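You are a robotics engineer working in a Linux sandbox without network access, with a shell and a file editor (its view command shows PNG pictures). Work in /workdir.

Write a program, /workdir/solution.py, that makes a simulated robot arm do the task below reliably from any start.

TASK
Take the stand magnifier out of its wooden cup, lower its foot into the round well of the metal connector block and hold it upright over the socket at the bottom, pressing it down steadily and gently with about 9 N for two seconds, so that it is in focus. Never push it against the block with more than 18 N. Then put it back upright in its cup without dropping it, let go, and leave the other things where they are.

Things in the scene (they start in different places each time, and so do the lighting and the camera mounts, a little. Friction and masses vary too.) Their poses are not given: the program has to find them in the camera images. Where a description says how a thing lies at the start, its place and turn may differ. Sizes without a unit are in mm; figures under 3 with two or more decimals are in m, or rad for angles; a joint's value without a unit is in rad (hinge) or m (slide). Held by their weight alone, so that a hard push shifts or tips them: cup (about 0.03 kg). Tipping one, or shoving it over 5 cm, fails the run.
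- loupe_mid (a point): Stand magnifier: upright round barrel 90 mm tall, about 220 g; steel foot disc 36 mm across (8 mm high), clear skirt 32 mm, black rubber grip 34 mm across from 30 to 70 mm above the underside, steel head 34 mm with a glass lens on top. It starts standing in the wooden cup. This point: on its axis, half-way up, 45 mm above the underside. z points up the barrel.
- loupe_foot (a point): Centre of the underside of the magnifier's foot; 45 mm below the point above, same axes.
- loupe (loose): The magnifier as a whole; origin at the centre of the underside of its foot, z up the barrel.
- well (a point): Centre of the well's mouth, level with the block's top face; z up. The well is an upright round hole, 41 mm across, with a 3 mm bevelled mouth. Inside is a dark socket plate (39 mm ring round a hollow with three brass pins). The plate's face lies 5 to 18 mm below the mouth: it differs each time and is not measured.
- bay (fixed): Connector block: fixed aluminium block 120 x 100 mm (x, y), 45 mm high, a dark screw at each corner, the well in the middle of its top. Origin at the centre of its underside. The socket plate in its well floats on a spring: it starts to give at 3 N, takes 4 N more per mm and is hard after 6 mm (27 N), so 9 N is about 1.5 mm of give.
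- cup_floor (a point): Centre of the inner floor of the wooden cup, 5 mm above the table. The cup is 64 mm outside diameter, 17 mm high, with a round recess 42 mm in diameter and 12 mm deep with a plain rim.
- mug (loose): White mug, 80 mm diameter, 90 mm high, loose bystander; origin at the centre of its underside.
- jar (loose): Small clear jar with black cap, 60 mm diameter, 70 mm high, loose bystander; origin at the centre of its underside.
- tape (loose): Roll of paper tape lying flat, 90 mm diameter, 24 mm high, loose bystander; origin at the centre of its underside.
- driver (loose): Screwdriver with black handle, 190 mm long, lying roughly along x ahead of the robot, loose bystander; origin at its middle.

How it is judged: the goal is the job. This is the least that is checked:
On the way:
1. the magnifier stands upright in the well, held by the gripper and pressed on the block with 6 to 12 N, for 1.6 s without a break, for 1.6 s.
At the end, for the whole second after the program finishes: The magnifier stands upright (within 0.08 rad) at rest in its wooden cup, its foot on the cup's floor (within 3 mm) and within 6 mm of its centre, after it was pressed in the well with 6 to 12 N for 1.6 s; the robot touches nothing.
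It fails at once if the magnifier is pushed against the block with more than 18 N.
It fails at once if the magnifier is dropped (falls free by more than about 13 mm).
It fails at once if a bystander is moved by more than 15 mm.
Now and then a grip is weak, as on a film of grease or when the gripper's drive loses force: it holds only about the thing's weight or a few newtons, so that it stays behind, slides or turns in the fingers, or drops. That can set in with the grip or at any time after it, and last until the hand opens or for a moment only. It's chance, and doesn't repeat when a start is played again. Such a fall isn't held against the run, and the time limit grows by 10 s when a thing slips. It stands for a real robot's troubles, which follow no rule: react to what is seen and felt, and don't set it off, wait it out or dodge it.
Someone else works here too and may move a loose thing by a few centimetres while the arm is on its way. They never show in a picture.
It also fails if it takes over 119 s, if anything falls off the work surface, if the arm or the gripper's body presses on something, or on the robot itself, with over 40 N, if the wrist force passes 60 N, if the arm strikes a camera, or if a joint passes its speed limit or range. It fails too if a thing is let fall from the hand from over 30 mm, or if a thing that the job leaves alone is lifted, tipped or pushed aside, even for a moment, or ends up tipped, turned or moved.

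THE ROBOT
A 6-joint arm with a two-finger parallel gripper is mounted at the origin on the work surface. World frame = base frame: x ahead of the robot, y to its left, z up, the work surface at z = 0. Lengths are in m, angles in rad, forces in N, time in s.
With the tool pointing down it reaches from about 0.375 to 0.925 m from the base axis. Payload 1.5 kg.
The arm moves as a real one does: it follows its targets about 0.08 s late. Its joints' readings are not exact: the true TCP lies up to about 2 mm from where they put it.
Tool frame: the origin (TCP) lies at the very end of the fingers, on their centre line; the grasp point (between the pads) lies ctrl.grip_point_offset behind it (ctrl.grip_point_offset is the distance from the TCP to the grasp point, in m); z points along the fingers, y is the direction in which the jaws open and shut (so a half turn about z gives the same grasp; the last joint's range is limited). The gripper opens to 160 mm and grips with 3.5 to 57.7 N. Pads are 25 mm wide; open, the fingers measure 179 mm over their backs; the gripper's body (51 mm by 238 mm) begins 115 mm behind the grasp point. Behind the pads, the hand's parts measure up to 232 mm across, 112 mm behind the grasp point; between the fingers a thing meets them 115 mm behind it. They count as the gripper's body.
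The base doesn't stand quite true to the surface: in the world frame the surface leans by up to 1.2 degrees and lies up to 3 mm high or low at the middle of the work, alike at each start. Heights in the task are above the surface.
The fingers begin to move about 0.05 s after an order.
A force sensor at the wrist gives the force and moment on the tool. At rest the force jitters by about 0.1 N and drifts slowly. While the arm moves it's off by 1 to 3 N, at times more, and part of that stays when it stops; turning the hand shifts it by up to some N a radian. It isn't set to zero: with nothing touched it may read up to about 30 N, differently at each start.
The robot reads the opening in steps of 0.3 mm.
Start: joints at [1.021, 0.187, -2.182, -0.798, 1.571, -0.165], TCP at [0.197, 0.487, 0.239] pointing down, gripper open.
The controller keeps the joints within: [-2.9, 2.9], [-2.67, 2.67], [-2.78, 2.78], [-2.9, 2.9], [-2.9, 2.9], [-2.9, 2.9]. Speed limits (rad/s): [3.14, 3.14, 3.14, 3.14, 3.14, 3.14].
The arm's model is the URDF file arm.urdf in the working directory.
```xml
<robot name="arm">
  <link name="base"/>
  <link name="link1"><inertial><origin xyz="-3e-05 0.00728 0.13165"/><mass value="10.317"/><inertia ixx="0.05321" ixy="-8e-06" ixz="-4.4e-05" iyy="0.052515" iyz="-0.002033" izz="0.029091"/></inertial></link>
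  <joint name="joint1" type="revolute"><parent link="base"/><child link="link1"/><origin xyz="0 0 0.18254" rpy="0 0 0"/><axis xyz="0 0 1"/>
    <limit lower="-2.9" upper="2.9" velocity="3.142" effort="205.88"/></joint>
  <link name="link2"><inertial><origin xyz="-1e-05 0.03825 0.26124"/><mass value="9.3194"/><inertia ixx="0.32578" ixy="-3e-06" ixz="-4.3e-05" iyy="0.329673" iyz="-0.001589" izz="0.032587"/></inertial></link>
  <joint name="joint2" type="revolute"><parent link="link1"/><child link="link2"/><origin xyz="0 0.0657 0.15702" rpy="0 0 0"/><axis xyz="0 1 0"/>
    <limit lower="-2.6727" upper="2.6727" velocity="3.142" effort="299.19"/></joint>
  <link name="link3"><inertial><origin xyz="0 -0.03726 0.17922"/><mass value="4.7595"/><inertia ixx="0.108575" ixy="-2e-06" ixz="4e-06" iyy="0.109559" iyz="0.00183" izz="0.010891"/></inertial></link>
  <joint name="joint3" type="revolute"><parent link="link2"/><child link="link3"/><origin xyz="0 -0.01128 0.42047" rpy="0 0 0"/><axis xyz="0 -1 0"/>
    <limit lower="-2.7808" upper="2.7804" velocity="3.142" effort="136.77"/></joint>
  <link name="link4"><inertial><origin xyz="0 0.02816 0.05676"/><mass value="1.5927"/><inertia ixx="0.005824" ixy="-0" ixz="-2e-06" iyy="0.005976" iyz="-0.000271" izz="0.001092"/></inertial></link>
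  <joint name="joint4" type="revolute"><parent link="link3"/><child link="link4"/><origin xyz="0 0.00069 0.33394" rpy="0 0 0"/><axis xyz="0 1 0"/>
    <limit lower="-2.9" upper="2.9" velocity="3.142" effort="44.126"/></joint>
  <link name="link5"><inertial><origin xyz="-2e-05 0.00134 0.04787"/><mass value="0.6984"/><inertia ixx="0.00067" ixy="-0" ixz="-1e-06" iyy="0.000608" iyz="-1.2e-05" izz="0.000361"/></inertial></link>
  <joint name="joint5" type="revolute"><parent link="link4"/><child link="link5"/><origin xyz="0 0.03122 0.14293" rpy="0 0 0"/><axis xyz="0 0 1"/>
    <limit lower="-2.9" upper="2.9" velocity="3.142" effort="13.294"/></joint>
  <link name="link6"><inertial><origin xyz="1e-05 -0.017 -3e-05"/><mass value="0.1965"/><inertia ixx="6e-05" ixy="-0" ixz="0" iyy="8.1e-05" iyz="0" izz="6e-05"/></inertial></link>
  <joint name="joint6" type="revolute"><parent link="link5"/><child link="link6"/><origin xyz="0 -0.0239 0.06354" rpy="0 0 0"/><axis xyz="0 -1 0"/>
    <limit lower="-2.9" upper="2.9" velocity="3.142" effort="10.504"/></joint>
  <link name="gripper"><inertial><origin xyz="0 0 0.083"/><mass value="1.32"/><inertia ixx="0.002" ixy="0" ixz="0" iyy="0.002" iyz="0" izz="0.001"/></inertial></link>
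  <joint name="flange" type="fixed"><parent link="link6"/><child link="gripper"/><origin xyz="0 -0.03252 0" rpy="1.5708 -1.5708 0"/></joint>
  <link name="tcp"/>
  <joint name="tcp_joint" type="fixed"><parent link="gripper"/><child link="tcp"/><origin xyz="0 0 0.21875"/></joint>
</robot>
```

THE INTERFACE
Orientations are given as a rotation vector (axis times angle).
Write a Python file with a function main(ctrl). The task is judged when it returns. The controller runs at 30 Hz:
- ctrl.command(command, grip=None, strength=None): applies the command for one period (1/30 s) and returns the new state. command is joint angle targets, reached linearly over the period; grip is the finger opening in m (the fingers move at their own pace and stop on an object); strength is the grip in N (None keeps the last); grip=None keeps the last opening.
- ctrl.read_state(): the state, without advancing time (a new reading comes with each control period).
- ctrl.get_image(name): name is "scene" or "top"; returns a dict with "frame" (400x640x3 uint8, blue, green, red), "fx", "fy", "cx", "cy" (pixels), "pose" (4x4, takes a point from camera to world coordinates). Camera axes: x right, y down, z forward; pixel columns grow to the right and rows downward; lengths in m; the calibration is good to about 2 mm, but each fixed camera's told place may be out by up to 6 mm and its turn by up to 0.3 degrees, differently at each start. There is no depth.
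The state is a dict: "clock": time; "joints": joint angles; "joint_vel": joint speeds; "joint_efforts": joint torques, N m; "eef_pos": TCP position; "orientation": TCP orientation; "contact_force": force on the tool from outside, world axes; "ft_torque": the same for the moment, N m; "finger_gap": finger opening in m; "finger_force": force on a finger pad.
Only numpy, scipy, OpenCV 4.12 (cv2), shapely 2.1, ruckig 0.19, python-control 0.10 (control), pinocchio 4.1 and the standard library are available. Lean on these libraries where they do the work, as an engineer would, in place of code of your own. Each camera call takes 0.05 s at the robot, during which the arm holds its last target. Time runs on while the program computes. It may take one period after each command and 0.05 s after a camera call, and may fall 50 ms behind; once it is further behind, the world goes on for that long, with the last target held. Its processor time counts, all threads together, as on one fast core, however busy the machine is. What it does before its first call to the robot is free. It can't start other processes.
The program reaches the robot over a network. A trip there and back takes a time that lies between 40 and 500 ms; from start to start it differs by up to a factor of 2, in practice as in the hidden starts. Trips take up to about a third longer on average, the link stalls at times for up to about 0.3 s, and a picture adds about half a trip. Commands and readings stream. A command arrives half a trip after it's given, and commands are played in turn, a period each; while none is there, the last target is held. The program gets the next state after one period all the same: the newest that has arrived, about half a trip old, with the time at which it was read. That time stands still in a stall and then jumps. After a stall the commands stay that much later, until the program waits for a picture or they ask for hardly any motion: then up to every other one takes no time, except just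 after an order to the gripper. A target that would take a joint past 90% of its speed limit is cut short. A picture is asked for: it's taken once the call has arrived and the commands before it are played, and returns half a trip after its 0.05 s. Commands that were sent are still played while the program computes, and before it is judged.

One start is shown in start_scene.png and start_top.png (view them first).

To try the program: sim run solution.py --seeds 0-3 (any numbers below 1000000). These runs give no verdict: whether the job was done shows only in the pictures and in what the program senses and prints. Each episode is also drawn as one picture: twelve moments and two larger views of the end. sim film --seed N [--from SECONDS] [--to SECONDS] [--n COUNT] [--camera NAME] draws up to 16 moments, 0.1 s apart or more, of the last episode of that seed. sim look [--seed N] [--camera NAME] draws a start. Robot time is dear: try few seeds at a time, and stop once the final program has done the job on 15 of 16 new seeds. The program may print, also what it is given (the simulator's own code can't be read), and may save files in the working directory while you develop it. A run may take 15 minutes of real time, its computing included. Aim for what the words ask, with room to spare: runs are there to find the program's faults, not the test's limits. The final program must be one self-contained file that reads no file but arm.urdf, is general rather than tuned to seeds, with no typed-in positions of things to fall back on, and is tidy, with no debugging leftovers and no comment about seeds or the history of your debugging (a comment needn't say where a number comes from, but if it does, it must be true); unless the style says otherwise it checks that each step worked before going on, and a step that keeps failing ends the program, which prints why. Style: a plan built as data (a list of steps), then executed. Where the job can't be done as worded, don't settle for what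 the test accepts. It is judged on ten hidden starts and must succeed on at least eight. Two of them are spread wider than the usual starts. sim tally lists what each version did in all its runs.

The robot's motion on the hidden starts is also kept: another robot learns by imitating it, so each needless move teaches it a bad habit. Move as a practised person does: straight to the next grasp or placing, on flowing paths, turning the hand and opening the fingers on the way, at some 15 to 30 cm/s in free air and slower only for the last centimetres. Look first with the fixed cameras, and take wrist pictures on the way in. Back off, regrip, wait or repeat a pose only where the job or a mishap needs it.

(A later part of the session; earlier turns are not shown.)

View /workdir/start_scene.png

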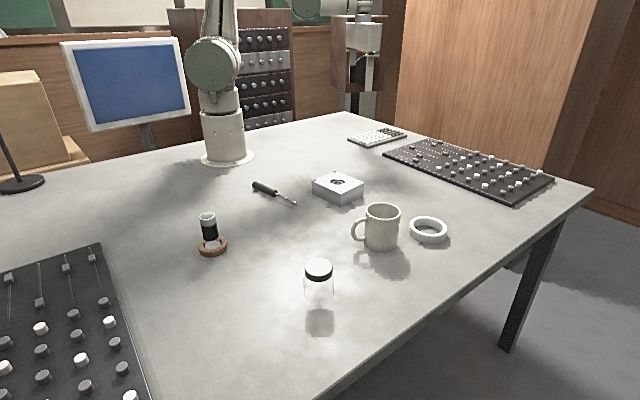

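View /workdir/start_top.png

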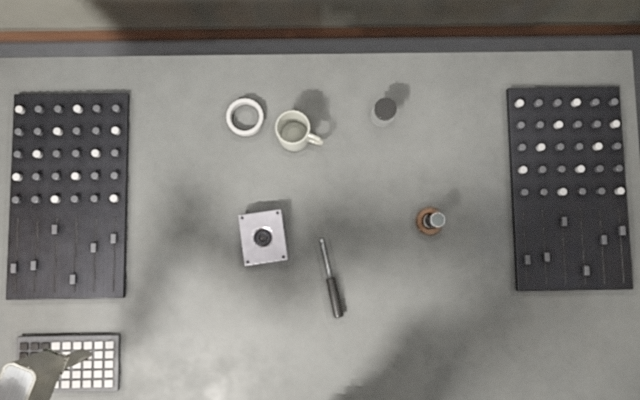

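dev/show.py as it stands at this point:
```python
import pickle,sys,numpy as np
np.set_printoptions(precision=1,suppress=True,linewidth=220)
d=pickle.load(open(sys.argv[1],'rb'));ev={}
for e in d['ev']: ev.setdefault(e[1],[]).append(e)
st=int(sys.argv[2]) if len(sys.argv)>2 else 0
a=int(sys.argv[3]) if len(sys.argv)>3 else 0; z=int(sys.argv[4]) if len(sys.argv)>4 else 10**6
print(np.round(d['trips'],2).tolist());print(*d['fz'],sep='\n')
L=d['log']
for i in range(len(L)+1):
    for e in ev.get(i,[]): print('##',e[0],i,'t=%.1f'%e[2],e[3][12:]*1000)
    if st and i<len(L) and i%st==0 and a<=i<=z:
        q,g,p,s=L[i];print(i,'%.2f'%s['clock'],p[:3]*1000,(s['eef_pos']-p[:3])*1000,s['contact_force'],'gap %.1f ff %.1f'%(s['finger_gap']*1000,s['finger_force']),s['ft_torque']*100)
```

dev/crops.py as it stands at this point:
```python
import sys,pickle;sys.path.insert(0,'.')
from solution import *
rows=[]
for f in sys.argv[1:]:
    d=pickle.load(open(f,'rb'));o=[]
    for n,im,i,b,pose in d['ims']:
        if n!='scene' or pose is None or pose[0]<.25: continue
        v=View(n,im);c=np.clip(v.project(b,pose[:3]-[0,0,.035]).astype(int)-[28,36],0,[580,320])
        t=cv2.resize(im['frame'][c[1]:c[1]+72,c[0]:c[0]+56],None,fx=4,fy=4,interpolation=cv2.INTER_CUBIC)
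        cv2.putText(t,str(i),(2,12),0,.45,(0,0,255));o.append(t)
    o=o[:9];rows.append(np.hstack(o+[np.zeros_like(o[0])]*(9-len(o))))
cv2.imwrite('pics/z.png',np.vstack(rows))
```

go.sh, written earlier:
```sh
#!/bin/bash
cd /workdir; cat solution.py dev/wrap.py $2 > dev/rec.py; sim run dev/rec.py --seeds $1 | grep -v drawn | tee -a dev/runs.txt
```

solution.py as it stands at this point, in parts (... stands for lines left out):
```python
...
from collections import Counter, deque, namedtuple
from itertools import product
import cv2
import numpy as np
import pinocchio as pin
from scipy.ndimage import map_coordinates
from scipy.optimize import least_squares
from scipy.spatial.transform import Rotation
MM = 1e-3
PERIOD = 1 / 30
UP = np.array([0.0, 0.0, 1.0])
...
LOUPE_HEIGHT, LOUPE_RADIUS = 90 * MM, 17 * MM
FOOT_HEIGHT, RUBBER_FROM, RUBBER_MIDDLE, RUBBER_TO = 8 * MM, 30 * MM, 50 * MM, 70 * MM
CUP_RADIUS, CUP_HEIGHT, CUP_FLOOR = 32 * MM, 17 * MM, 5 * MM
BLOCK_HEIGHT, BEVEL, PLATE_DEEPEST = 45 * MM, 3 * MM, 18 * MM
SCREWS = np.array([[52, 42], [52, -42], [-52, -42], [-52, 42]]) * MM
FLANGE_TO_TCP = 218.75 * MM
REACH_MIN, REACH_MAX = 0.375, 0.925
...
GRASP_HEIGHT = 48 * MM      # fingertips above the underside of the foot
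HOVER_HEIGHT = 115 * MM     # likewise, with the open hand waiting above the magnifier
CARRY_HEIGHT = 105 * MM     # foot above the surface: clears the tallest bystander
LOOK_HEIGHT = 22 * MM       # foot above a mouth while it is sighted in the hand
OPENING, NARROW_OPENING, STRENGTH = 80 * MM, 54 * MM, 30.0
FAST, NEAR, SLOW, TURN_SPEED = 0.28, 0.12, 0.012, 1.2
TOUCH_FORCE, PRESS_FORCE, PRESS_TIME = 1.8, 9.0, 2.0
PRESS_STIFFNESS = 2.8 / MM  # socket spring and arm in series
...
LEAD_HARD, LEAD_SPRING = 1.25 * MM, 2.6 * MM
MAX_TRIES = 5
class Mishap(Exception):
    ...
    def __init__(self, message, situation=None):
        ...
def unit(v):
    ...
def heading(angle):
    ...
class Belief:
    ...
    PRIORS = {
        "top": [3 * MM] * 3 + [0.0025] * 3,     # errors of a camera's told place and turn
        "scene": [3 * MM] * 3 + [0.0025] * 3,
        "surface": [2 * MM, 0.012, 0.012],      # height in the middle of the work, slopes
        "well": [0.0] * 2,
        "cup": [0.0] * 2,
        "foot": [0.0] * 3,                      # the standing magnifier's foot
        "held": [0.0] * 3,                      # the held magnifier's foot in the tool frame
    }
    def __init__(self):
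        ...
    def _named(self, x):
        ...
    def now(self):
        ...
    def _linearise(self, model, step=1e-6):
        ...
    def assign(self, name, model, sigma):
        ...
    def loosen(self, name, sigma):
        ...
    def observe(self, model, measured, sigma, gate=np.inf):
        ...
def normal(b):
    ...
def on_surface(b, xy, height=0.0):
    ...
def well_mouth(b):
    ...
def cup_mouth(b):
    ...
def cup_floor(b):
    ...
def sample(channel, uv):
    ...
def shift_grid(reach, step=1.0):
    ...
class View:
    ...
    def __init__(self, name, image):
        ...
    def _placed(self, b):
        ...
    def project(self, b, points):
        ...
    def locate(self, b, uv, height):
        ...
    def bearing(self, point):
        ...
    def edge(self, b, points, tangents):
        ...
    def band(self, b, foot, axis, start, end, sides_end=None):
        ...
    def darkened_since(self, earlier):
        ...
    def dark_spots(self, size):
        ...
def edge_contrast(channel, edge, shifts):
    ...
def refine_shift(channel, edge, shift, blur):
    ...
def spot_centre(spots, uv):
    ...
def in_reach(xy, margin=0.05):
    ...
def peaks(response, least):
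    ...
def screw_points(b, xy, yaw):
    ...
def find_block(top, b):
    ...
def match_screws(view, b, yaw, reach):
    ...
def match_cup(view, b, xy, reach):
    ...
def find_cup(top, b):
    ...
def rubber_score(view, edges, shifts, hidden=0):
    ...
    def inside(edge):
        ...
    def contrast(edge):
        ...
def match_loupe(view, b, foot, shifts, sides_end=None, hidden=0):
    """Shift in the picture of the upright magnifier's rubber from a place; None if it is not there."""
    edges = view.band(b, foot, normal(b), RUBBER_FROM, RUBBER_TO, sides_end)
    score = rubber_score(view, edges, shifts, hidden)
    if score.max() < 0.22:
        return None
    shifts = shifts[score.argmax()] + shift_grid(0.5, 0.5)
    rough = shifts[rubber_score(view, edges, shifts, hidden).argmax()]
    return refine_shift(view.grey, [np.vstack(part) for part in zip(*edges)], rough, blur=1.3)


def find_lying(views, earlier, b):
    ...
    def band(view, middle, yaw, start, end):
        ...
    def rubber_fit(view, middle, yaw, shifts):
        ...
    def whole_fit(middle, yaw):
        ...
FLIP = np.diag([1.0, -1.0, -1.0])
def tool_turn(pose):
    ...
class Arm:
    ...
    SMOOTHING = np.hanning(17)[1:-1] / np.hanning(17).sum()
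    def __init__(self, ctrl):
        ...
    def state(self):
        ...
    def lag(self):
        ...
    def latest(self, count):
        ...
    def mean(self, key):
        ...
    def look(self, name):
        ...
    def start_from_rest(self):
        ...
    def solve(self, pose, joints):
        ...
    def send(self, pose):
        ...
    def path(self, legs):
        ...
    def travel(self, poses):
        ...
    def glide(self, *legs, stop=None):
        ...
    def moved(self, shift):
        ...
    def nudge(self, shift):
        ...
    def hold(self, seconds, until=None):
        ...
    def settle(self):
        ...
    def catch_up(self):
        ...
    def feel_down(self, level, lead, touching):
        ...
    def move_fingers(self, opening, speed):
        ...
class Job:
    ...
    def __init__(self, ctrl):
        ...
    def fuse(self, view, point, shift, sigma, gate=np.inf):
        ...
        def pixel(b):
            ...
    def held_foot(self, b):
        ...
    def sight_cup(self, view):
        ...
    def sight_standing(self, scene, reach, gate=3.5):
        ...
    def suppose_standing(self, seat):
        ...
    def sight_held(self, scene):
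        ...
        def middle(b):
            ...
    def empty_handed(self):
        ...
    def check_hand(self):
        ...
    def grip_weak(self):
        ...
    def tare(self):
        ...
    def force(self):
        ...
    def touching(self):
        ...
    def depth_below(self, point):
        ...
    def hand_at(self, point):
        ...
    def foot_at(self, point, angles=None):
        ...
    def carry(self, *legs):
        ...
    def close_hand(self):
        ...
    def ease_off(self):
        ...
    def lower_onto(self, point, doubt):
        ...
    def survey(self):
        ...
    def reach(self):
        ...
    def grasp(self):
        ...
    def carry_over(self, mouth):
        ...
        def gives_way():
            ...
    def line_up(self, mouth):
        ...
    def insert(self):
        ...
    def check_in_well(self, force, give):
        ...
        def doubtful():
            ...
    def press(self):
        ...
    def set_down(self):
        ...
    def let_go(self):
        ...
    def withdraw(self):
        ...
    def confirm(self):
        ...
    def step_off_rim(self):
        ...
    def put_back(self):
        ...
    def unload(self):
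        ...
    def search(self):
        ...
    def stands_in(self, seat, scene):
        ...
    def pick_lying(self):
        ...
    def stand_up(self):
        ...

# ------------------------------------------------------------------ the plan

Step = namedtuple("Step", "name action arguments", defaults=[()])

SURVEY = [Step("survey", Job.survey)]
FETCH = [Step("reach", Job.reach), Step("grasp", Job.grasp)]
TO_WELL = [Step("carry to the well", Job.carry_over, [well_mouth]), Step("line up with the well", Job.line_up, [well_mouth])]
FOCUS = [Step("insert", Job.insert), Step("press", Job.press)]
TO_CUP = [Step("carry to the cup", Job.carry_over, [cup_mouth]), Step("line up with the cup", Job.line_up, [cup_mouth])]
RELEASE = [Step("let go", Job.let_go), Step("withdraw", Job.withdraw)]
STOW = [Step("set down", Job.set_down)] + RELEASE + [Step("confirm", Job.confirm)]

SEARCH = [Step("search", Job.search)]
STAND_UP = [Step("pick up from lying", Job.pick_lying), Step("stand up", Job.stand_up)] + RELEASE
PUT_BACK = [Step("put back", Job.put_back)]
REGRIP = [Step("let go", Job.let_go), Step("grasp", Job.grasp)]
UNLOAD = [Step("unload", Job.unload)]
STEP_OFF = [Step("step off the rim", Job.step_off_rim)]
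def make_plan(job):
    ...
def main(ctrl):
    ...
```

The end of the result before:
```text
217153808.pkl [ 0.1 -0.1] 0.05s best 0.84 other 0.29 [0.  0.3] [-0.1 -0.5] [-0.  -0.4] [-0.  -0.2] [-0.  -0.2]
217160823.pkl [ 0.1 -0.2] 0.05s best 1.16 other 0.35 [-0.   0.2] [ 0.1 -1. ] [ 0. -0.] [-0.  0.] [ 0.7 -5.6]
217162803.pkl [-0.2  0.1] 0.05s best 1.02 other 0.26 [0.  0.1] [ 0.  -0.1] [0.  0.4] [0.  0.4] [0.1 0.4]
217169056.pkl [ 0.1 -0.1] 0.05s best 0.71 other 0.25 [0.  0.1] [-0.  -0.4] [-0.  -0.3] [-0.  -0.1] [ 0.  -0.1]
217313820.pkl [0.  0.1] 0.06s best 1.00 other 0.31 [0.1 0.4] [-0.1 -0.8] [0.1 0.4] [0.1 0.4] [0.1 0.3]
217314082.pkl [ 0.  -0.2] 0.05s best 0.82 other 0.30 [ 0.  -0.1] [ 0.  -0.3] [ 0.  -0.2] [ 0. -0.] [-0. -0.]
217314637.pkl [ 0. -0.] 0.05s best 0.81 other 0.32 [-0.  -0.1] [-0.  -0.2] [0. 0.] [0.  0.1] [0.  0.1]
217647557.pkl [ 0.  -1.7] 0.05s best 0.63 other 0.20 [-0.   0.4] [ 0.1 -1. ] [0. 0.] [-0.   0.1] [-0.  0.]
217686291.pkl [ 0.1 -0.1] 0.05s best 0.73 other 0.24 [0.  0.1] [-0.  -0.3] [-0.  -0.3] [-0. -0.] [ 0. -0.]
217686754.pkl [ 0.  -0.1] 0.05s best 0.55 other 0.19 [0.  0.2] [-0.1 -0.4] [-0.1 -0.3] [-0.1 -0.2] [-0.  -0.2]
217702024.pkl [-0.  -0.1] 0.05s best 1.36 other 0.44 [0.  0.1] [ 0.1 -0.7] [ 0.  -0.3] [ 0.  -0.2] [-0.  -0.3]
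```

```bash
cd /workdir; sed -i 's/if score.max() < 0.22:/if score.max() < 0.3:/' solution.py; cat > dev/f_truth.py <<'E'

def _walls(job):
    a=job.arm; back=a.pose.copy(); a.nudge((job.touch_level+1.0*MM-a.pose[2])*UP); a.settle(); job.tare()
    start=a.pose.copy()
    for ax in (1,0):
        hit=[]
        for sg in (1,-1):
            d=np.zeros(3); d[ax]=sg
            for i in range(150):
                a.send(a.moved(d*0.09*MM))
                if all(-(r['contact_force']-job.zero[0])@d>1.3 for r in a.latest(2)): break
            hit.append(a.state['eef_pos'][ax]); a.nudge(-d*(abs(a.pose[ax]-hit[-1])+1.2*MM)); a.hold(.3)
        d=np.zeros(3); d[ax]=np.mean(hit)-a.pose[ax]; a.nudge(d); a.hold(.3)
        print('TRUTH axis',ax,'centre %.2f width %.2f err %.2f'%(np.mean(hit)/MM,(hit[0]-hit[1])/MM,(np.mean(hit)-start[ax])/MM))
def _touch(job):
    a=job.arm; b=job.belief.now; a.grip=0.0
    for nm,p,h in (('head',b['foot']+.09*UP,.095),('block',well_mouth(b)+.036*heading(job.yaw),.045)):
        a.glide((job.hand_at(np.r_[p[:2],.13]),.3),(job.hand_at(p+.004*UP),.12)); job.tare()
        a.feel_down(p[2]-.006,1.1*MM,lambda: all(r['contact_force'][2]-job.zero[0][2]>1.2 for r in a.latest(2)))
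        z=a.state['eef_pos'][2]; print('TOUCH',nm,np.round(p[:2]/MM).tolist(),'surface %.2f believed %.2f'%((z-h)/MM,(p[2]-h)/MM))
        a.glide((a.moved((.13-a.pose[2])*UP),.2))
FOCUS.append(Step('walls',_walls)); STOW.append(Step('touch',_touch))
E
dev/go.sh 7-14 dev/f_truth.py
```

```text
seed 7: ran (44.83 s, 0.23 s of it while the program computed)
  peaks (forces smoothed over 0.04 s; joint_speed as a share of its limit): {'wrist_N': 8.11, 'joint_speed': 0.28}
  printed:
    pressed with 8.3 N, 12.6 mm down the well
    TRUTH axis 1 centre -53.10 width 5.49 err 0.35
    TRUTH axis 0 centre 446.00 width 5.77 err 0.28
    confirm: the magnifier is not standing in its cup
    done: the magnifier was pressed in the well and stands in its cup again
    data/r_217864336.pkl
seed 8: ran (57.69 s, 0.09 s of it while the program computed)
  peaks (forces smoothed over 0.04 s; joint_speed as a share of its limit): {'wrist_N': 20.16, 'joint_speed': 0.22}
  printed:
    press: the foot bears on the well's rim
    pressed with 9.4 N, 15.9 mm down the well
    TRUTH axis 1 centre 366.19 width 5.32 err -0.38
    TRUTH axis 0 centre 400.57 width 5.74 err -0.34
    TOUCH head [575.0, -161.0] surface -2.13 believed 0.30
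    TOUCH block [428.0, 345.0] surface 1.97 believed 0.02
    done: the magnifier was pressed in the well and stands in its cup again
    data/r_217874230.pkl
seed 9: ran (47.42 s, 0.11 s of it while the program computed)
  peaks (forces smoothed over 0.04 s; joint_speed as a share of its limit): {'wrist_N': 23.88, 'joint_speed': 0.25}
  printed:
    pressed with 9.0 N, 6.7 mm down the well
    TRUTH axis 1 centre -29.95 width 4.54 err 0.51
    TRUTH axis 0 centre 473.41 width 5.83 err 1.78
    TOUCH head [654.0, 95.0] surface -3.39 believed 0.42
    TOUCH block [501.0, -49.0] surface 1.84 believed 1.09
    done: the magnifier was pressed in the well and stands in its cup again
    data/r_217867790.pkl
seed 10: ran (56.87 s, 0.09 s of it while the program computed)
  peaks (forces smoothed over 0.04 s; joint_speed as a share of its limit): {'wrist_N': 21.3, 'joint_speed': 0.25}
  printed:
    pressed with 9.3 N, 9.6 mm down the well
    TRUTH axis 1 centre 131.46 width 5.23 err 1.42
    TRUTH axis 0 centre 531.79 width 5.85 err -0.72
    TOUCH head [476.0, -324.0] surface -0.86 believed 2.36
    TOUCH block [565.0, 110.0] surface 0.76 believed 0.89
    done: the magnifier was pressed in the well and stands in its cup again
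    data/r_217871484.pkl
seed 11: ran (57.8 s, 0.08 s of it while the program computed)
  peaks (forces smoothed over 0.04 s; joint_speed as a share of its limit): {'wrist_N': 21.76, 'joint_speed': 0.26}
  printed:
    the cup has moved by 6 mm
    pressed with 9.2 N, 14.8 mm down the well
    TRUTH axis 1 centre 294.25 width 5.11 err -1.70
    TRUTH axis 0 centre 403.46 width 5.61 err 1.03
    TOUCH head [461.0, -228.0] surface -0.67 believed 2.10
    TOUCH block [435.0, 273.0] surface 2.10 believed 0.97
    done: the magnifier was pressed in the well and stands in its cup again
    data/r_217912277.pkl
seed 12: ran (58.75 s, 0.1 s of it while the program computed)
  peaks (forces smoothed over 0.04 s; joint_speed as a share of its limit): {'wrist_N': 20.27, 'joint_speed': 0.24}
  printed:
    pressed with 9.0 N, 6.5 mm down the well
    TRUTH axis 1 centre -204.06 width 4.50 err -0.43
    TRUTH axis 0 centre 421.52 width 6.30 err 1.68
    the magnifier has slid by 7 mm
    TOUCH head [558.0, 139.0] surface -2.28 believed -0.35
    TOUCH block [453.0, -219.0] surface 2.55 believed 0.24
    done: the magnifier was pressed in the well and stands in its cup again
    data/r_217919309.pkl
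seed 13: ran (58.65 s, 0.08 s of it while the program computed)
  peaks (forces smoothed over 0.04 s; joint_speed as a share of its limit): {'wrist_N': 23.26, 'joint_speed': 0.23}
  printed:
    press: the magnifier slides in the fingers
    pressed with 9.1 N, 13.0 mm down the well
    TRUTH axis 1 centre -237.84 width 5.20 err -0.58
    TRUTH axis 0 centre 429.34 width 5.96 err 0.72
    TOUCH head [596.0, 139.0] surface 4.25 believed 0.44
    TOUCH block [462.0, -253.0] surface 2.43 believed 1.93
    done: the magnifier was pressed in the well and stands in its cup again
    data/r_217921662.pkl
seed 14: ran (60.93 s, 0.1 s of it while the program computed)
  peaks (forces smoothed over 0.04 s; joint_speed as a share of its limit): {'wrist_N': 17.11, 'joint_speed': 0.24}
  printed:
    pressed with 8.5 N, 10.4 mm down the well
    TRUTH axis 1 centre -128.27 width 5.59 err 0.99
    TRUTH axis 0 centre 624.31 width 5.69 err 0.22
    TOUCH head [537.0, 240.0] surface -2.22 believed 1.12
    TOUCH block [656.0, -152.0] surface -0.09 believed 0.81
    done: the magnifier was pressed in the well and stands in its cup again
    data/r_217924493.pkl
8 run
```

```bash
cd /workdir; python dev/show.py data/r_217864336.pkl | head -14;  python dev/show.py data/r_217912277.pkl | head -22; python dev/show.py data/r_217919309.pkl | head -12; python dev/show.py data/r_217921662.pkl | tail -18
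cat > dev/forces.py <<'E'
import pickle,sys,numpy as np
for f in sys.argv[1:]:
    d=pickle.load(open(f,'rb'));L=d['log'];E=d['ev'];F=np.array([l[3]['contact_force'] for l in L]);ff=np.array([l[3]['finger_force'] for l in L]);gap=np.array([l[3]['finger_gap'] for l in L])
    z=F[:5].mean(0);o=[]
    for e,n in zip(E,E[1:]):
        if n[1]>e[1] and e[0] not in('reach',): o.append('%s %.1f/%.1f'%(e[0].replace('line up with the','L').replace('carry to the','C'),(F[e[1]:n[1],2]-z[2]).max()+2.2,np.linalg.norm(F[e[1]:n[1],:2]-z[:2],axis=1).max()))
    w=np.nonzero((ff<24)&(ff>.3)&(gap<.0342)&(gap>.032))[0]
    print(f[-13:],' | '.join(o),'WEAK %d..%d n=%d ff=%.1f'%(w[0],w[-1],len(w),np.median(ff[w])) if len(w)>8 else '')
E
python dev/forces.py $(grep -o 'data/r_.*pkl' dev/runs.txt | tail -12); python dev/crops.py data/r_{217864336,217912277,217919309,217921662}.pkl
```

View /workdir/pics/z.png

```text
[0.29, 0.3, 0.32, 0.3, 0.29, 0.31, 0.31, 0.31, 0.32, 0.28]
('survey', 'top', 'cup_mouth', [0.07, 0.01], True)
('survey', 'top', 'well_mouth', [-0.0, -0.0], True)
('survey', 'scene', 'well_mouth', [0.81, -3.19], True)
('survey', 'scene', '<lambda>', [-0.32, 0.57], True)
('reach', 'scene', '<lambda>', [-0.06, 0.14], True)
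('line up with the well', 'scene', 'middle', [-0.16, -0.78], True)
('press', 'top', 'cup_mouth', [0.19, 0.09], True)
('line up with the cup', 'scene', 'middle', [0.15, -0.01], True)
('confirm', 'scene', '<lambda>', [0.31, 1.92], False)
('search', 'scene', '<lambda>', [0.34, 1.74], False)
('search', 'top', 'cup_mouth', [0.03, -0.03], True)
('search', 'scene', '<lambda>', [-0.07, 0.28], True)
## survey 0 t=0.0 [0. 0. 0. 0. 0. 0. 0. 0. 0. 0. 0. 0. 0.]
[0.38, 0.38, 0.41, 0.4, 0.41, 0.41, 0.41]
('survey', 'top', 'cup_mouth', [-0.03, 0.03], True)
('survey', 'top', 'well_mouth', [0.0, 0.0], True)
('survey', 'scene', 'well_mouth', [-0.23, -0.25], True)
('survey', 'scene', '<lambda>', [0.35, 0.0], True)
('reach', 'scene', '<lambda>', [0.06, 0.1], True)
('line up with the well', 'scene', 'middle', [-1.73, -0.79], True)
('press', 'top', 'cup_mouth', [2.02, 1.7], False)
('press', 'top', 'cup_mouth', [2.02, 1.7], True)
('line up with the cup', 'scene', 'middle', [-1.63, -0.19], True)
('line up with the cup', 'scene', 'cup_mouth', [-0.31, -0.58], True)
('confirm', 'scene', 'cup_mouth', [-0.2, -0.36], True)
('confirm', 'scene', '<lambda>', [0.39, 0.33], True)
## survey 0 t=0.0 [0. 0. 0. 0. 0. 0. 0. 0. 0. 0. 0. 0. 0.]
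## reach 0 t=1.1 [   0.1   -0.7    1.1  399.3  291.8  457.4 -226.3  457.4 -226.3    4.9    0.     0.     0. ]
## grasp 97 t=5.0 [   0.1   -0.8    1.4  399.3  291.9  457.4 -226.3  457.4 -226.2    4.8    0.     0.     0. ]
## carry to the well 161 t=7.2 [   0.1   -0.8    1.4  399.3  291.9  457.4 -226.3  457.4 -226.3    4.8   -0.1   -0.    48. ]
## line up with the well 253 t=10.2 [   0.1   -0.8    1.4  399.3  291.9  457.4 -226.3  457.4 -226.3    4.8   -0.1   -0.    48. ]
## insert 295 t=12.3 [   0.1    1.    -1.7  403.   295.   461.1 -223.3  458.2 -227.1    5.5    0.9    0.4   47.1]
## press 482 t=18.5 [   0.1    1.    -1.7  403.   295.   461.1 -223.3  458.2 -227.1    5.5    0.9    0.4   47.1]
## walls 526 t=20.7 [   0.1    1.    -1.7  403.   295.   456.9 -228.1  458.2 -227.1    5.5    0.9    0.4   47.1]
## carry to the cup 878 t=32.4 [   0.1    1.    -1.7  403.   295.   456.9 -228.1  458.2 -227.1    5.5    0.9    0.4   47.1]
[0.5, 0.49, 0.51, 0.5, 0.48, 0.48, 0.51]
('survey', 'top', 'cup_mouth', [0.04, 0.02], True)
('survey', 'top', 'well_mouth', [-0.0, -0.0], True)
('survey', 'scene', 'well_mouth', [-0.74, 1.18], True)
('survey', 'scene', '<lambda>', [-0.26, 1.05], True)
('reach', 'scene', '<lambda>', [-0.04, -0.0], True)
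('line up with the well', 'scene', 'middle', [0.52, -0.78], True)
('press', 'top', 'cup_mouth', [0.13, 0.19], True)
('line up with the cup', 'scene', 'middle', [0.08, 2.47], False)
('line up with the cup', 'scene', 'middle', [0.08, 2.47], True)
('line up with the cup', 'scene', 'cup_mouth', [-0.28, 0.01], True)
('confirm', 'scene', 'cup_mouth', [-0.13, -0.15], True)
## carry to the well 136 t=6.4 [   0.6   -1.3   -5.3  429.5 -235.8  595.   138.6  594.8  138.5    4.8    0.     0.    48. ]
## line up with the well 216 t=9.0 [   0.6   -1.3   -5.3  429.5 -235.8  595.   138.6  594.8  138.5    4.8    0.     0.    48. ]
## insert 252 t=11.0 [   0.6   -0.6   -3.6  428.6 -237.6  594.   136.9  594.6  138.7    5.1   -0.4   -0.2   47.5]
## press 428 t=16.8 [   0.6   -0.6   -3.6  428.6 -237.6  594.   136.9  594.6  138.7    5.1   -0.4   -0.2   47.5]
## let go 456 t=17.7 [   0.6   -0.6   -3.6  428.6 -237.6  594.   136.9  594.6  138.7    5.1   -0.4   -0.2   44.5]
## grasp 464 t=18.0 [   0.6   -0.6   -3.6  428.6 -237.6  594.   136.9  428.6 -237.4   35.    -0.4   -0.2   44.5]
## unload 508 t=19.5 [   0.6   -0.6   -3.6  428.6 -237.6  594.   136.9  428.7 -237.3   35.     0.     0.    48. ]
## insert 536 t=20.4 [   0.6   -0.6   -3.6  428.6 -237.6  594.   136.9  428.7 -237.3   35.     0.     0.    48. ]
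## press 599 t=22.5 [   0.6   -0.6   -3.6  428.6 -237.6  594.   136.9  428.7 -237.3   35.     0.     0.    48. ]
## walls 655 t=25.1 [   0.6   -0.7   -3.8  428.4 -237.5  593.6  139.6  428.3 -237.1   35.    -0.4    0.    48. ]
## carry to the cup 1020 t=37.3 [   0.6   -0.7   -3.8  428.4 -237.5  593.6  139.6  428.3 -237.1   35.    -0.4    0.    48. ]
## line up with the cup 1103 t=40.0 [   0.6   -0.7   -3.8  428.4 -237.5  593.6  139.6  429.  -237.7   35.6   -0.4    0.    48. ]
## set down 1140 t=42.0 [   1.    -1.1   -3.4  429.3 -238.4  594.6  138.5  430.7 -238.3   36.1    1.4   -0.3   47.5]
## let go 1284 t=46.8 [   1.    -1.1   -3.4  429.3 -238.4  594.6  138.5  430.7 -238.3   36.1    1.4   -0.3   47.5]
## withdraw 1292 t=47.0 [   1.    -1.1   -3.4  429.3 -238.4  594.6  138.5  594.6  138.5    5.4    1.4   -0.3   47.5]
## confirm 1319 t=48.0 [   1.    -1.1   -3.4  429.3 -238.4  594.6  138.5  594.6  138.5    5.4    1.4   -0.3   47.5]
## touch 1319 t=48.6 [   1.    -2.4   -2.9  429.3 -238.4  594.7  138.6  595.6  138.8    5.4    1.4   -0.3   47.6]
## end 1568 t=56.9 [   1.    -2.4   -2.9  429.3 -238.4  594.7  138.6  595.6  138.8    5.4    1.4   -0.3   47.6]
217647557.pkl grasp 3.7/1.9 | C well 3.5/2.5 | search 3.3/8.2 
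217686291.pkl grasp 3.1/3.8 | C well 2.5/5.7 | L well 1.1/4.9 | insert 8.7/3.0 | step off the rim 8.7/3.8 | insert 9.6/3.2 | press 9.6/2.6 | C cup 9.4/5.0 | search 3.1/4.8 | pick up from lying 3.9/4.5 | stand up 7.9/4.5 | let go 10.4/4.5 | withdraw 10.4/4.5 | grasp 3.3/3.4 | C cup 3.1/5.6 | L cup 0.6/3.1 | set down 6.2/3.7 | let go 8.9/4.2 | withdraw 8.0/3.8 
217702024.pkl grasp 3.5/2.2 | C well 3.0/3.1 | L well 1.0/2.1 | insert 9.9/3.6 | press 9.6/3.0 | C cup 9.6/3.4 | search 3.0/2.5 | pick up from lying 7.1/3.6 | search 7.4/3.9 | pick up from lying 21.9/8.4 | search 23.1/8.7 | pick up from lying 3.1/3.2 | stand up 6.3/2.9 | let go 7.7/3.2 | withdraw 7.5/3.0 | grasp 3.3/1.8 | C cup 3.0/3.7 | L cup 1.1/2.0 | set down 11.1/3.4 | step off the rim 10.9/3.4 | set down 5.7/2.7 | let go 8.0/3.2 | withdraw 5.5/2.0 
217686754.pkl grasp 3.6/1.5 | C well 2.6/2.2 | search 3.0/2.8 | pick up from lying 3.6/3.8 | stand up 7.1/2.0 | let go 10.5/1.1 | withdraw 10.3/2.1 | grasp 3.2/1.7 | C well 2.4/6.8 | L well 1.0/2.4 | insert 7.9/1.0 | step off the rim 7.9/1.5 | insert 9.1/1.2 | press 8.9/0.8 | C cup 8.9/3.6 | L cup 0.7/1.4 | set down 3.5/1.2 | step off the rim 0.2/1.7 | set down 4.2/1.1 | let go 9.5/1.6 | withdraw 9.2/1.6 
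217864336.pkl grasp 3.3/2.1 | C well 3.2/3.0 | L well 1.6/2.8 | insert 10.0/3.1 | press 10.1/3.1 | walls 8.4/5.3 | C cup 1.8/3.2 | L cup 0.8/1.6 | set down 6.5/2.6 | let go 8.9/3.2 | withdraw 6.9/2.3 | search 3.4/2.7 
217874230.pkl grasp 3.1/3.8 | C well 2.5/5.7 | L well 1.0/4.9 | insert 8.6/2.9 | step off the rim 8.6/3.7 | insert 9.5/3.2 | press 9.5/2.5 | walls 9.5/6.5 | C cup 2.2/4.9 | L cup 0.7/3.7 | set down 5.4/3.6 | let go 9.1/4.1 | withdraw 6.7/3.5 | touch 19.4/10.2 
217867790.pkl grasp 3.6/2.1 | C well 2.9/3.2 | L well 1.1/2.0 | insert 10.2/3.5 | press 9.8/3.1 | walls 9.1/3.9 | C cup 2.2/3.4 | L cup 1.6/2.2 | set down 5.8/2.6 | let go 8.9/3.2 | withdraw 6.0/2.3 | touch 22.9/13.6 
217871484.pkl grasp 3.3/1.7 | C well 2.7/2.4 | L well 1.2/2.6 | insert 9.3/1.2 | press 9.2/0.9 | walls 9.2/5.2 | C cup 3.7/6.6 | L cup 1.2/1.4 | set down 4.6/1.1 | let go 9.4/1.8 | withdraw 9.0/1.8 | touch 20.1/11.6 
217912277.pkl grasp 3.7/1.8 | C well 2.8/2.3 | L well 1.7/2.3 | insert 10.1/2.5 | press 10.2/2.5 | walls 10.2/6.2 | C cup 2.9/3.5 | L cup 1.2/1.6 | set down 7.3/2.4 | let go 10.6/3.4 | withdraw 10.5/3.4 | touch 21.1/12.1 
217919309.pkl grasp 3.5/1.1 | C well 2.6/2.8 | L well 1.8/1.2 | insert 10.6/2.9 | press 10.7/3.0 | walls 9.1/6.1 | C cup 3.0/2.4 | L cup 1.2/2.5 | set down 6.3/1.4 | let go 9.8/2.1 | withdraw 10.1/2.2 | touch 20.4/10.7 
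217921662.pkl grasp 3.6/2.3 | C well 3.5/4.1 | L well 2.0/1.7 | insert 5.1/1.8 | press 5.4/1.9 | let go 4.8/1.0 | grasp 4.8/1.8 | unload 3.4/2.0 | insert 10.8/1.8 | press 10.8/1.8 | walls 9.8/6.0 | C cup 2.9/8.3 | L cup 1.8/3.5 | set down 5.2/1.7 | let go 9.1/0.6 | withdraw 9.1/2.1 | touch 22.1/12.2 
217924493.pkl grasp 3.2/1.1 | C well 2.6/3.2 | L well 2.0/1.0 | insert 9.6/2.7 | press 9.3/2.1 | walls 9.2/5.8 | C cup 3.3/2.7 | L cup 1.9/1.6 | set down 6.0/1.2 | let go 10.0/2.3 | withdraw 10.4/2.5 | touch 16.0/10.6
```

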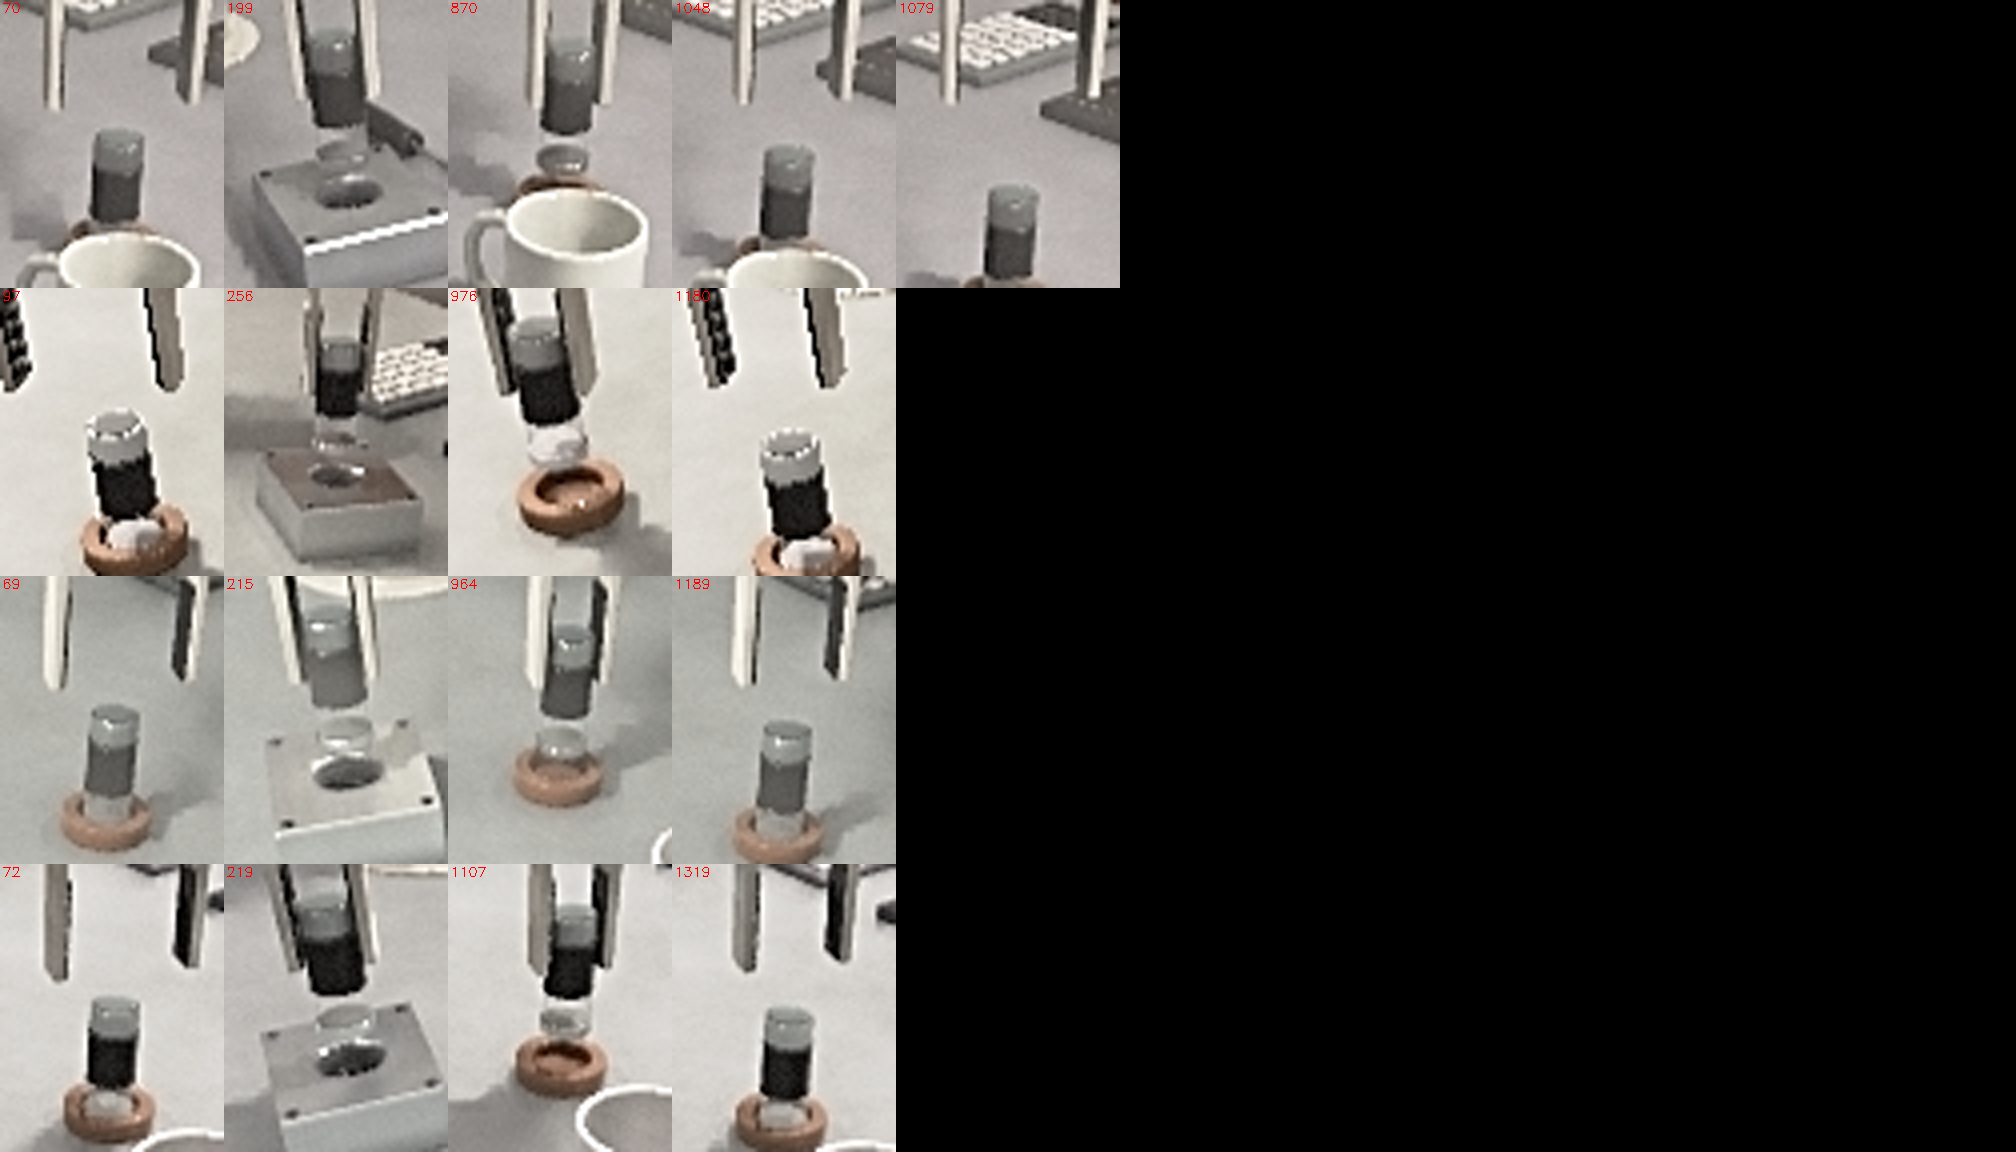

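```bash
cd /workdir; cat > dev/replay.py <<'E'
import sys,pickle,re;sys.path.insert(0,'.')
import solution as S
from solution import *
np.set_printoptions(precision=1,suppress=True,linewidth=220)
txt=open('dev/runs.txt').read();R=[]
for blk in txt.split('seed ')[1:]:
    m=re.findall(r'TRUTH axis (\d) centre (\S+)',blk)
    if len(m)==2:
        t=re.search(r'TOUCH block .*surface (\S+)',blk)
        R.append((blk.split(':')[0],pickle.load(open(re.search(r'data/r_\d+.pkl',blk)[0],'rb')),np.array([float(m[1][1]),float(m[0][1])]),'slides' in blk))
class C:
    def __init__(s,d): s.d=d;s.k=0
    def read_state(s): return s.d['log'][0][3] if s.k<3 else s.d['log'][s.d['ims'][s.k-1][2]-1][3]
    def get_image(s,n): s.k+=1; return s.d['ims'][s.k-1][1]
def run(d,mean=None):
    j=Job(C(d));ev={}
    for e in d['ev']: ev.setdefault(e[0],e[1])
    if mean is not None:
        oi=Belief.__init__
        def ini(s): oi(s); s.mean[s.slots['surface']]=mean
        Belief.__init__=ini
    j.survey()
    if mean is not None: Belief.__init__=oi
    a=j.arm;a.glide=lambda *l,**k:True;j.close_hand=lambda:None
    j.reach();a.pose=d['log'][ev['carry to the well']-1][2];j.yaw=a.pose[3];j.grasp()
    j.belief.loosen('held',LOOSE)
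    a.pose=d['ims'][3][4];j.sight_held(a.look('scene'));b=j.belief.now
    v,J=j.belief._linearise(lambda b:well_mouth(b)-tool_turn(a.pose)@b['held'])
    return j.foot_at(well_mouth(b))[:3]*1000,np.sqrt(np.diag(J@j.belief.cov@J.T))*1000,j.yaw,b
LOOSE=0.6e-3
def ev(mean=None,verbose=False):
    E=[]
    for s,d,t,sl in R:
        p,sd,yaw,b=run(d,mean);e=t-p[:2];e=np.array([e@heading(yaw)[:2],e@heading(yaw+np.pi/2)[:2]]);E.append(e)
        if verbose: print(s,e,sd,b['well']*1000,b['surface']*1000,b['held']*1000)
    E=np.array(E);print('mean',E.mean(0).round(2).tolist(),'rms',np.sqrt((E**2).mean(0)).round(2).tolist(),'max',np.linalg.norm(E,axis=1).max().round(2))
if __name__=='__main__':
    ev(verbose=True)
    Belief.PRIORS['surface']=[.5e-3,.002,.002];ev([1e-3,-.0115,-.001],True)
    for s,d,t,sl in R:
        e=[e for e in d['ev'] if e[0]=='let go'][-1];L=d['log'];b=Belief();b.mean=e[3];b=b.now
        print(s,'cup floor contact err %.1f'%((L[e[1]+5][3]['eef_pos'][2]-b['held'][2]-cup_floor(b)[2])*1000))
E
python dev/replay.py
cat > dev/scores.py <<'E'
import sys,pickle,glob;sys.path.insert(0,'.')
from solution import *
np.set_printoptions(precision=2,suppress=True,linewidth=220)
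for f in sys.argv[1:]:
    d=pickle.load(open(f,'rb'));o=[]
    for n,im,i,b,pose in d['ims'][2:]:
        st=[e[0] for e in d['ev'] if e[1]<=i];v=View(n,im)
        if n!='scene':continue
        if any(e[0].startswith('line') and 0<=i-e[1]<8 for e in d['ev']): foot=pose[:3]+tool_turn(pose)@b['held'];E=v.band(b,foot,normal(b),.03,.07,.044);h=0
        else: foot=cup_floor(b);E=v.band(b,foot,normal(b),.03,.07);h=7
        sh=shift_grid(6);sc=rubber_score(v,E,sh,h);o.append('%.2f %s %s'%(sc.max(),sh[sc.argmax()],match_loupe(v,b,foot,sh,None if h else .044,h)))
    print(f[-13:],' | '.join(o))
E
python dev/scores.py $(grep -o 'data/r_.*pkl' dev/runs.txt | tail -8)
```

```text
7 [0.  0.5] [1.4 1.  1.1] [445.6 -53.8] [ 1.4 -6.5 -3.8] [ 0.2  0.  46.6]
8 [ 3.  -1.3] [1.8 2.  2. ] [398.1 370. ] [-0.5 -0.4 -0.3] [-1.4  0.  48.7]
9 [1.2 1.4] [1.3 1.  1.1] [471.5 -30.3] [ 1.2 -3.5 -0.9] [-0.1 -0.2 47.9]
10 [-1.4  0.8] [1.4 1.4 1.3] [533.3 129.8] [ 0.7 -3.5 -2. ] [ 0.9 -0.4 46.9]
11 [ 1.8 -0.8] [1.6 1.6 1.4] [403. 295.] [ 0.1  1.  -1.7] [ 0.9  0.4 47.1]
12 [1.7 0.3] [1.5 0.9 1.3] [ 419.6 -203.5] [-0.5 -0.2 -1.5] [-0.3 -0.1 47.1]
13 [0.5 0.1] [1.6 0.9 1.3] [ 428.6 -237.6] [ 0.6 -0.6 -3.6] [-0.4 -0.2 47.5]
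14 [-0.4  0.9] [1.5 1.  1.4] [ 625.3 -130. ] [0.3 0.7 1.2] [ 1.5 -0.1 49.1]
mean [0.81, 0.24] rms [1.54, 0.88] max 3.29
7 [-0.2  0.4] [1.3 1.  0.7] [445.3 -53.6] [  1.1 -11.6  -0.9] [-0.   0.  46.6]
8 [ 1.7 -1.3] [1.6 1.7 1.1] [398.5 369.1] [  1.  -11.3  -1.5] [-1.4  0.1 47.2]
9 [0.3 1.3] [1.2 0.9 0.7] [470.8 -29.9] [  1.1 -10.7  -0.5] [-1.4 -0.2 48.5]
10 [-1.6  0.6] [1.2 1.3 0.9] [533.2 129.8] [  1.  -11.6  -1.2] [ 0.9 -0.4 46.3]
11 [ 0.6 -0.8] [1.4 1.5 0.9] [403.5 294.2] [  1.  -11.4  -1.7] [ 1.   0.4 45.1]
12 [0.9 0.1] [1.4 0.9 0.8] [ 420.  -203.6] [  1.  -11.1  -0.1] [-0.2 -0.1 45.4]
13 [-0.2  0. ] [1.4 0.9 0.8] [ 428.4 -237.5] [  1.  -11.2  -0.4] [-0.7 -0.2 46.9]
14 [-0.5  0.7] [1.3 1.  0.8] [ 624.8 -129.8] [  1.  -11.5  -0.9] [ 1.2 -0.  48.8]
mean [0.15, 0.14] rms [0.95, 0.78] max 2.15
7 cup floor contact err 0.6
8 cup floor contact err -0.4
9 cup floor contact err 0.2
10 cup floor contact err -0.0
11 cup floor contact err 0.7
12 cup floor contact err 0.5
13 cup floor contact err 0.0
14 cup floor contact err 0.3
217864336.pkl 0.62 [0. 0.] [-0.11  0.15] | 0.46 [ 0. -1.] [-0.16 -0.78] | 0.58 [0. 0.] [0.15 0.01] | 0.56 [0. 1.] [0.31 1.92] | 0.57 [0. 1.] [0.34 1.74] | 0.56 [0. 1.] [0.4  0.24]
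217874230.pkl 0.73 [0. 0.] [ 0.16 -0.02] | 0.76 [0. 0.] [-0.24  0.54] | 0.06 [-1.  6.] None | 0.64 [-2.  1.] [-1.91  0.25] | 0.70 [0. 1.] [0.19 0.62]
217867790.pkl 1.26 [0. 0.] [-0.19 -0.03] | 1.29 [1. 0.] [ 0.86 -0.13] | 1.12 [-1.  0.] [-0.41 -0.07] | 1.37 [0. 1.] [0.21 0.09]
217871484.pkl 0.55 [0. 0.] [0.02 0.06] | 0.65 [2. 0.] [ 1.91 -0.43] | 0.48 [-1.  1.] [-0.68  0.32] | 0.48 [-1.  0.] [-0.45  0.18]
217912277.pkl 1.38 [0. 0.] [0.09 0.1 ] | 1.03 [-2. -1.] [-1.73 -0.79] | 1.19 [-2.  0.] [-1.66 -0.14] | 1.28 [0. 1.] [0.31 0.28]
217919309.pkl 0.53 [0. 0.] [-0.07  0.01] | 0.38 [ 0. -1.] [ 0.52 -0.78] | 0.61 [0. 3.] [0.09 2.48] | 0.52 [0. 0.] [0.24 0.27]
217921662.pkl 1.13 [0. 1.] [-0.29  0.07] | 1.20 [1. 0.] [ 0.92 -0.6 ] | 1.25 [1. 0.] [ 0.76 -0.06] | 1.14 [0. 1.] [0.39 0.2 ]
217924493.pkl 0.56 [0. 0.] [-0.02 -0.11] | 0.49 [0. 1.] [0.26 0.86] | 0.53 [0. 0.] [ 0.53 -0.54] | 0.52 [0. 0.] [0.15 0.01]
```

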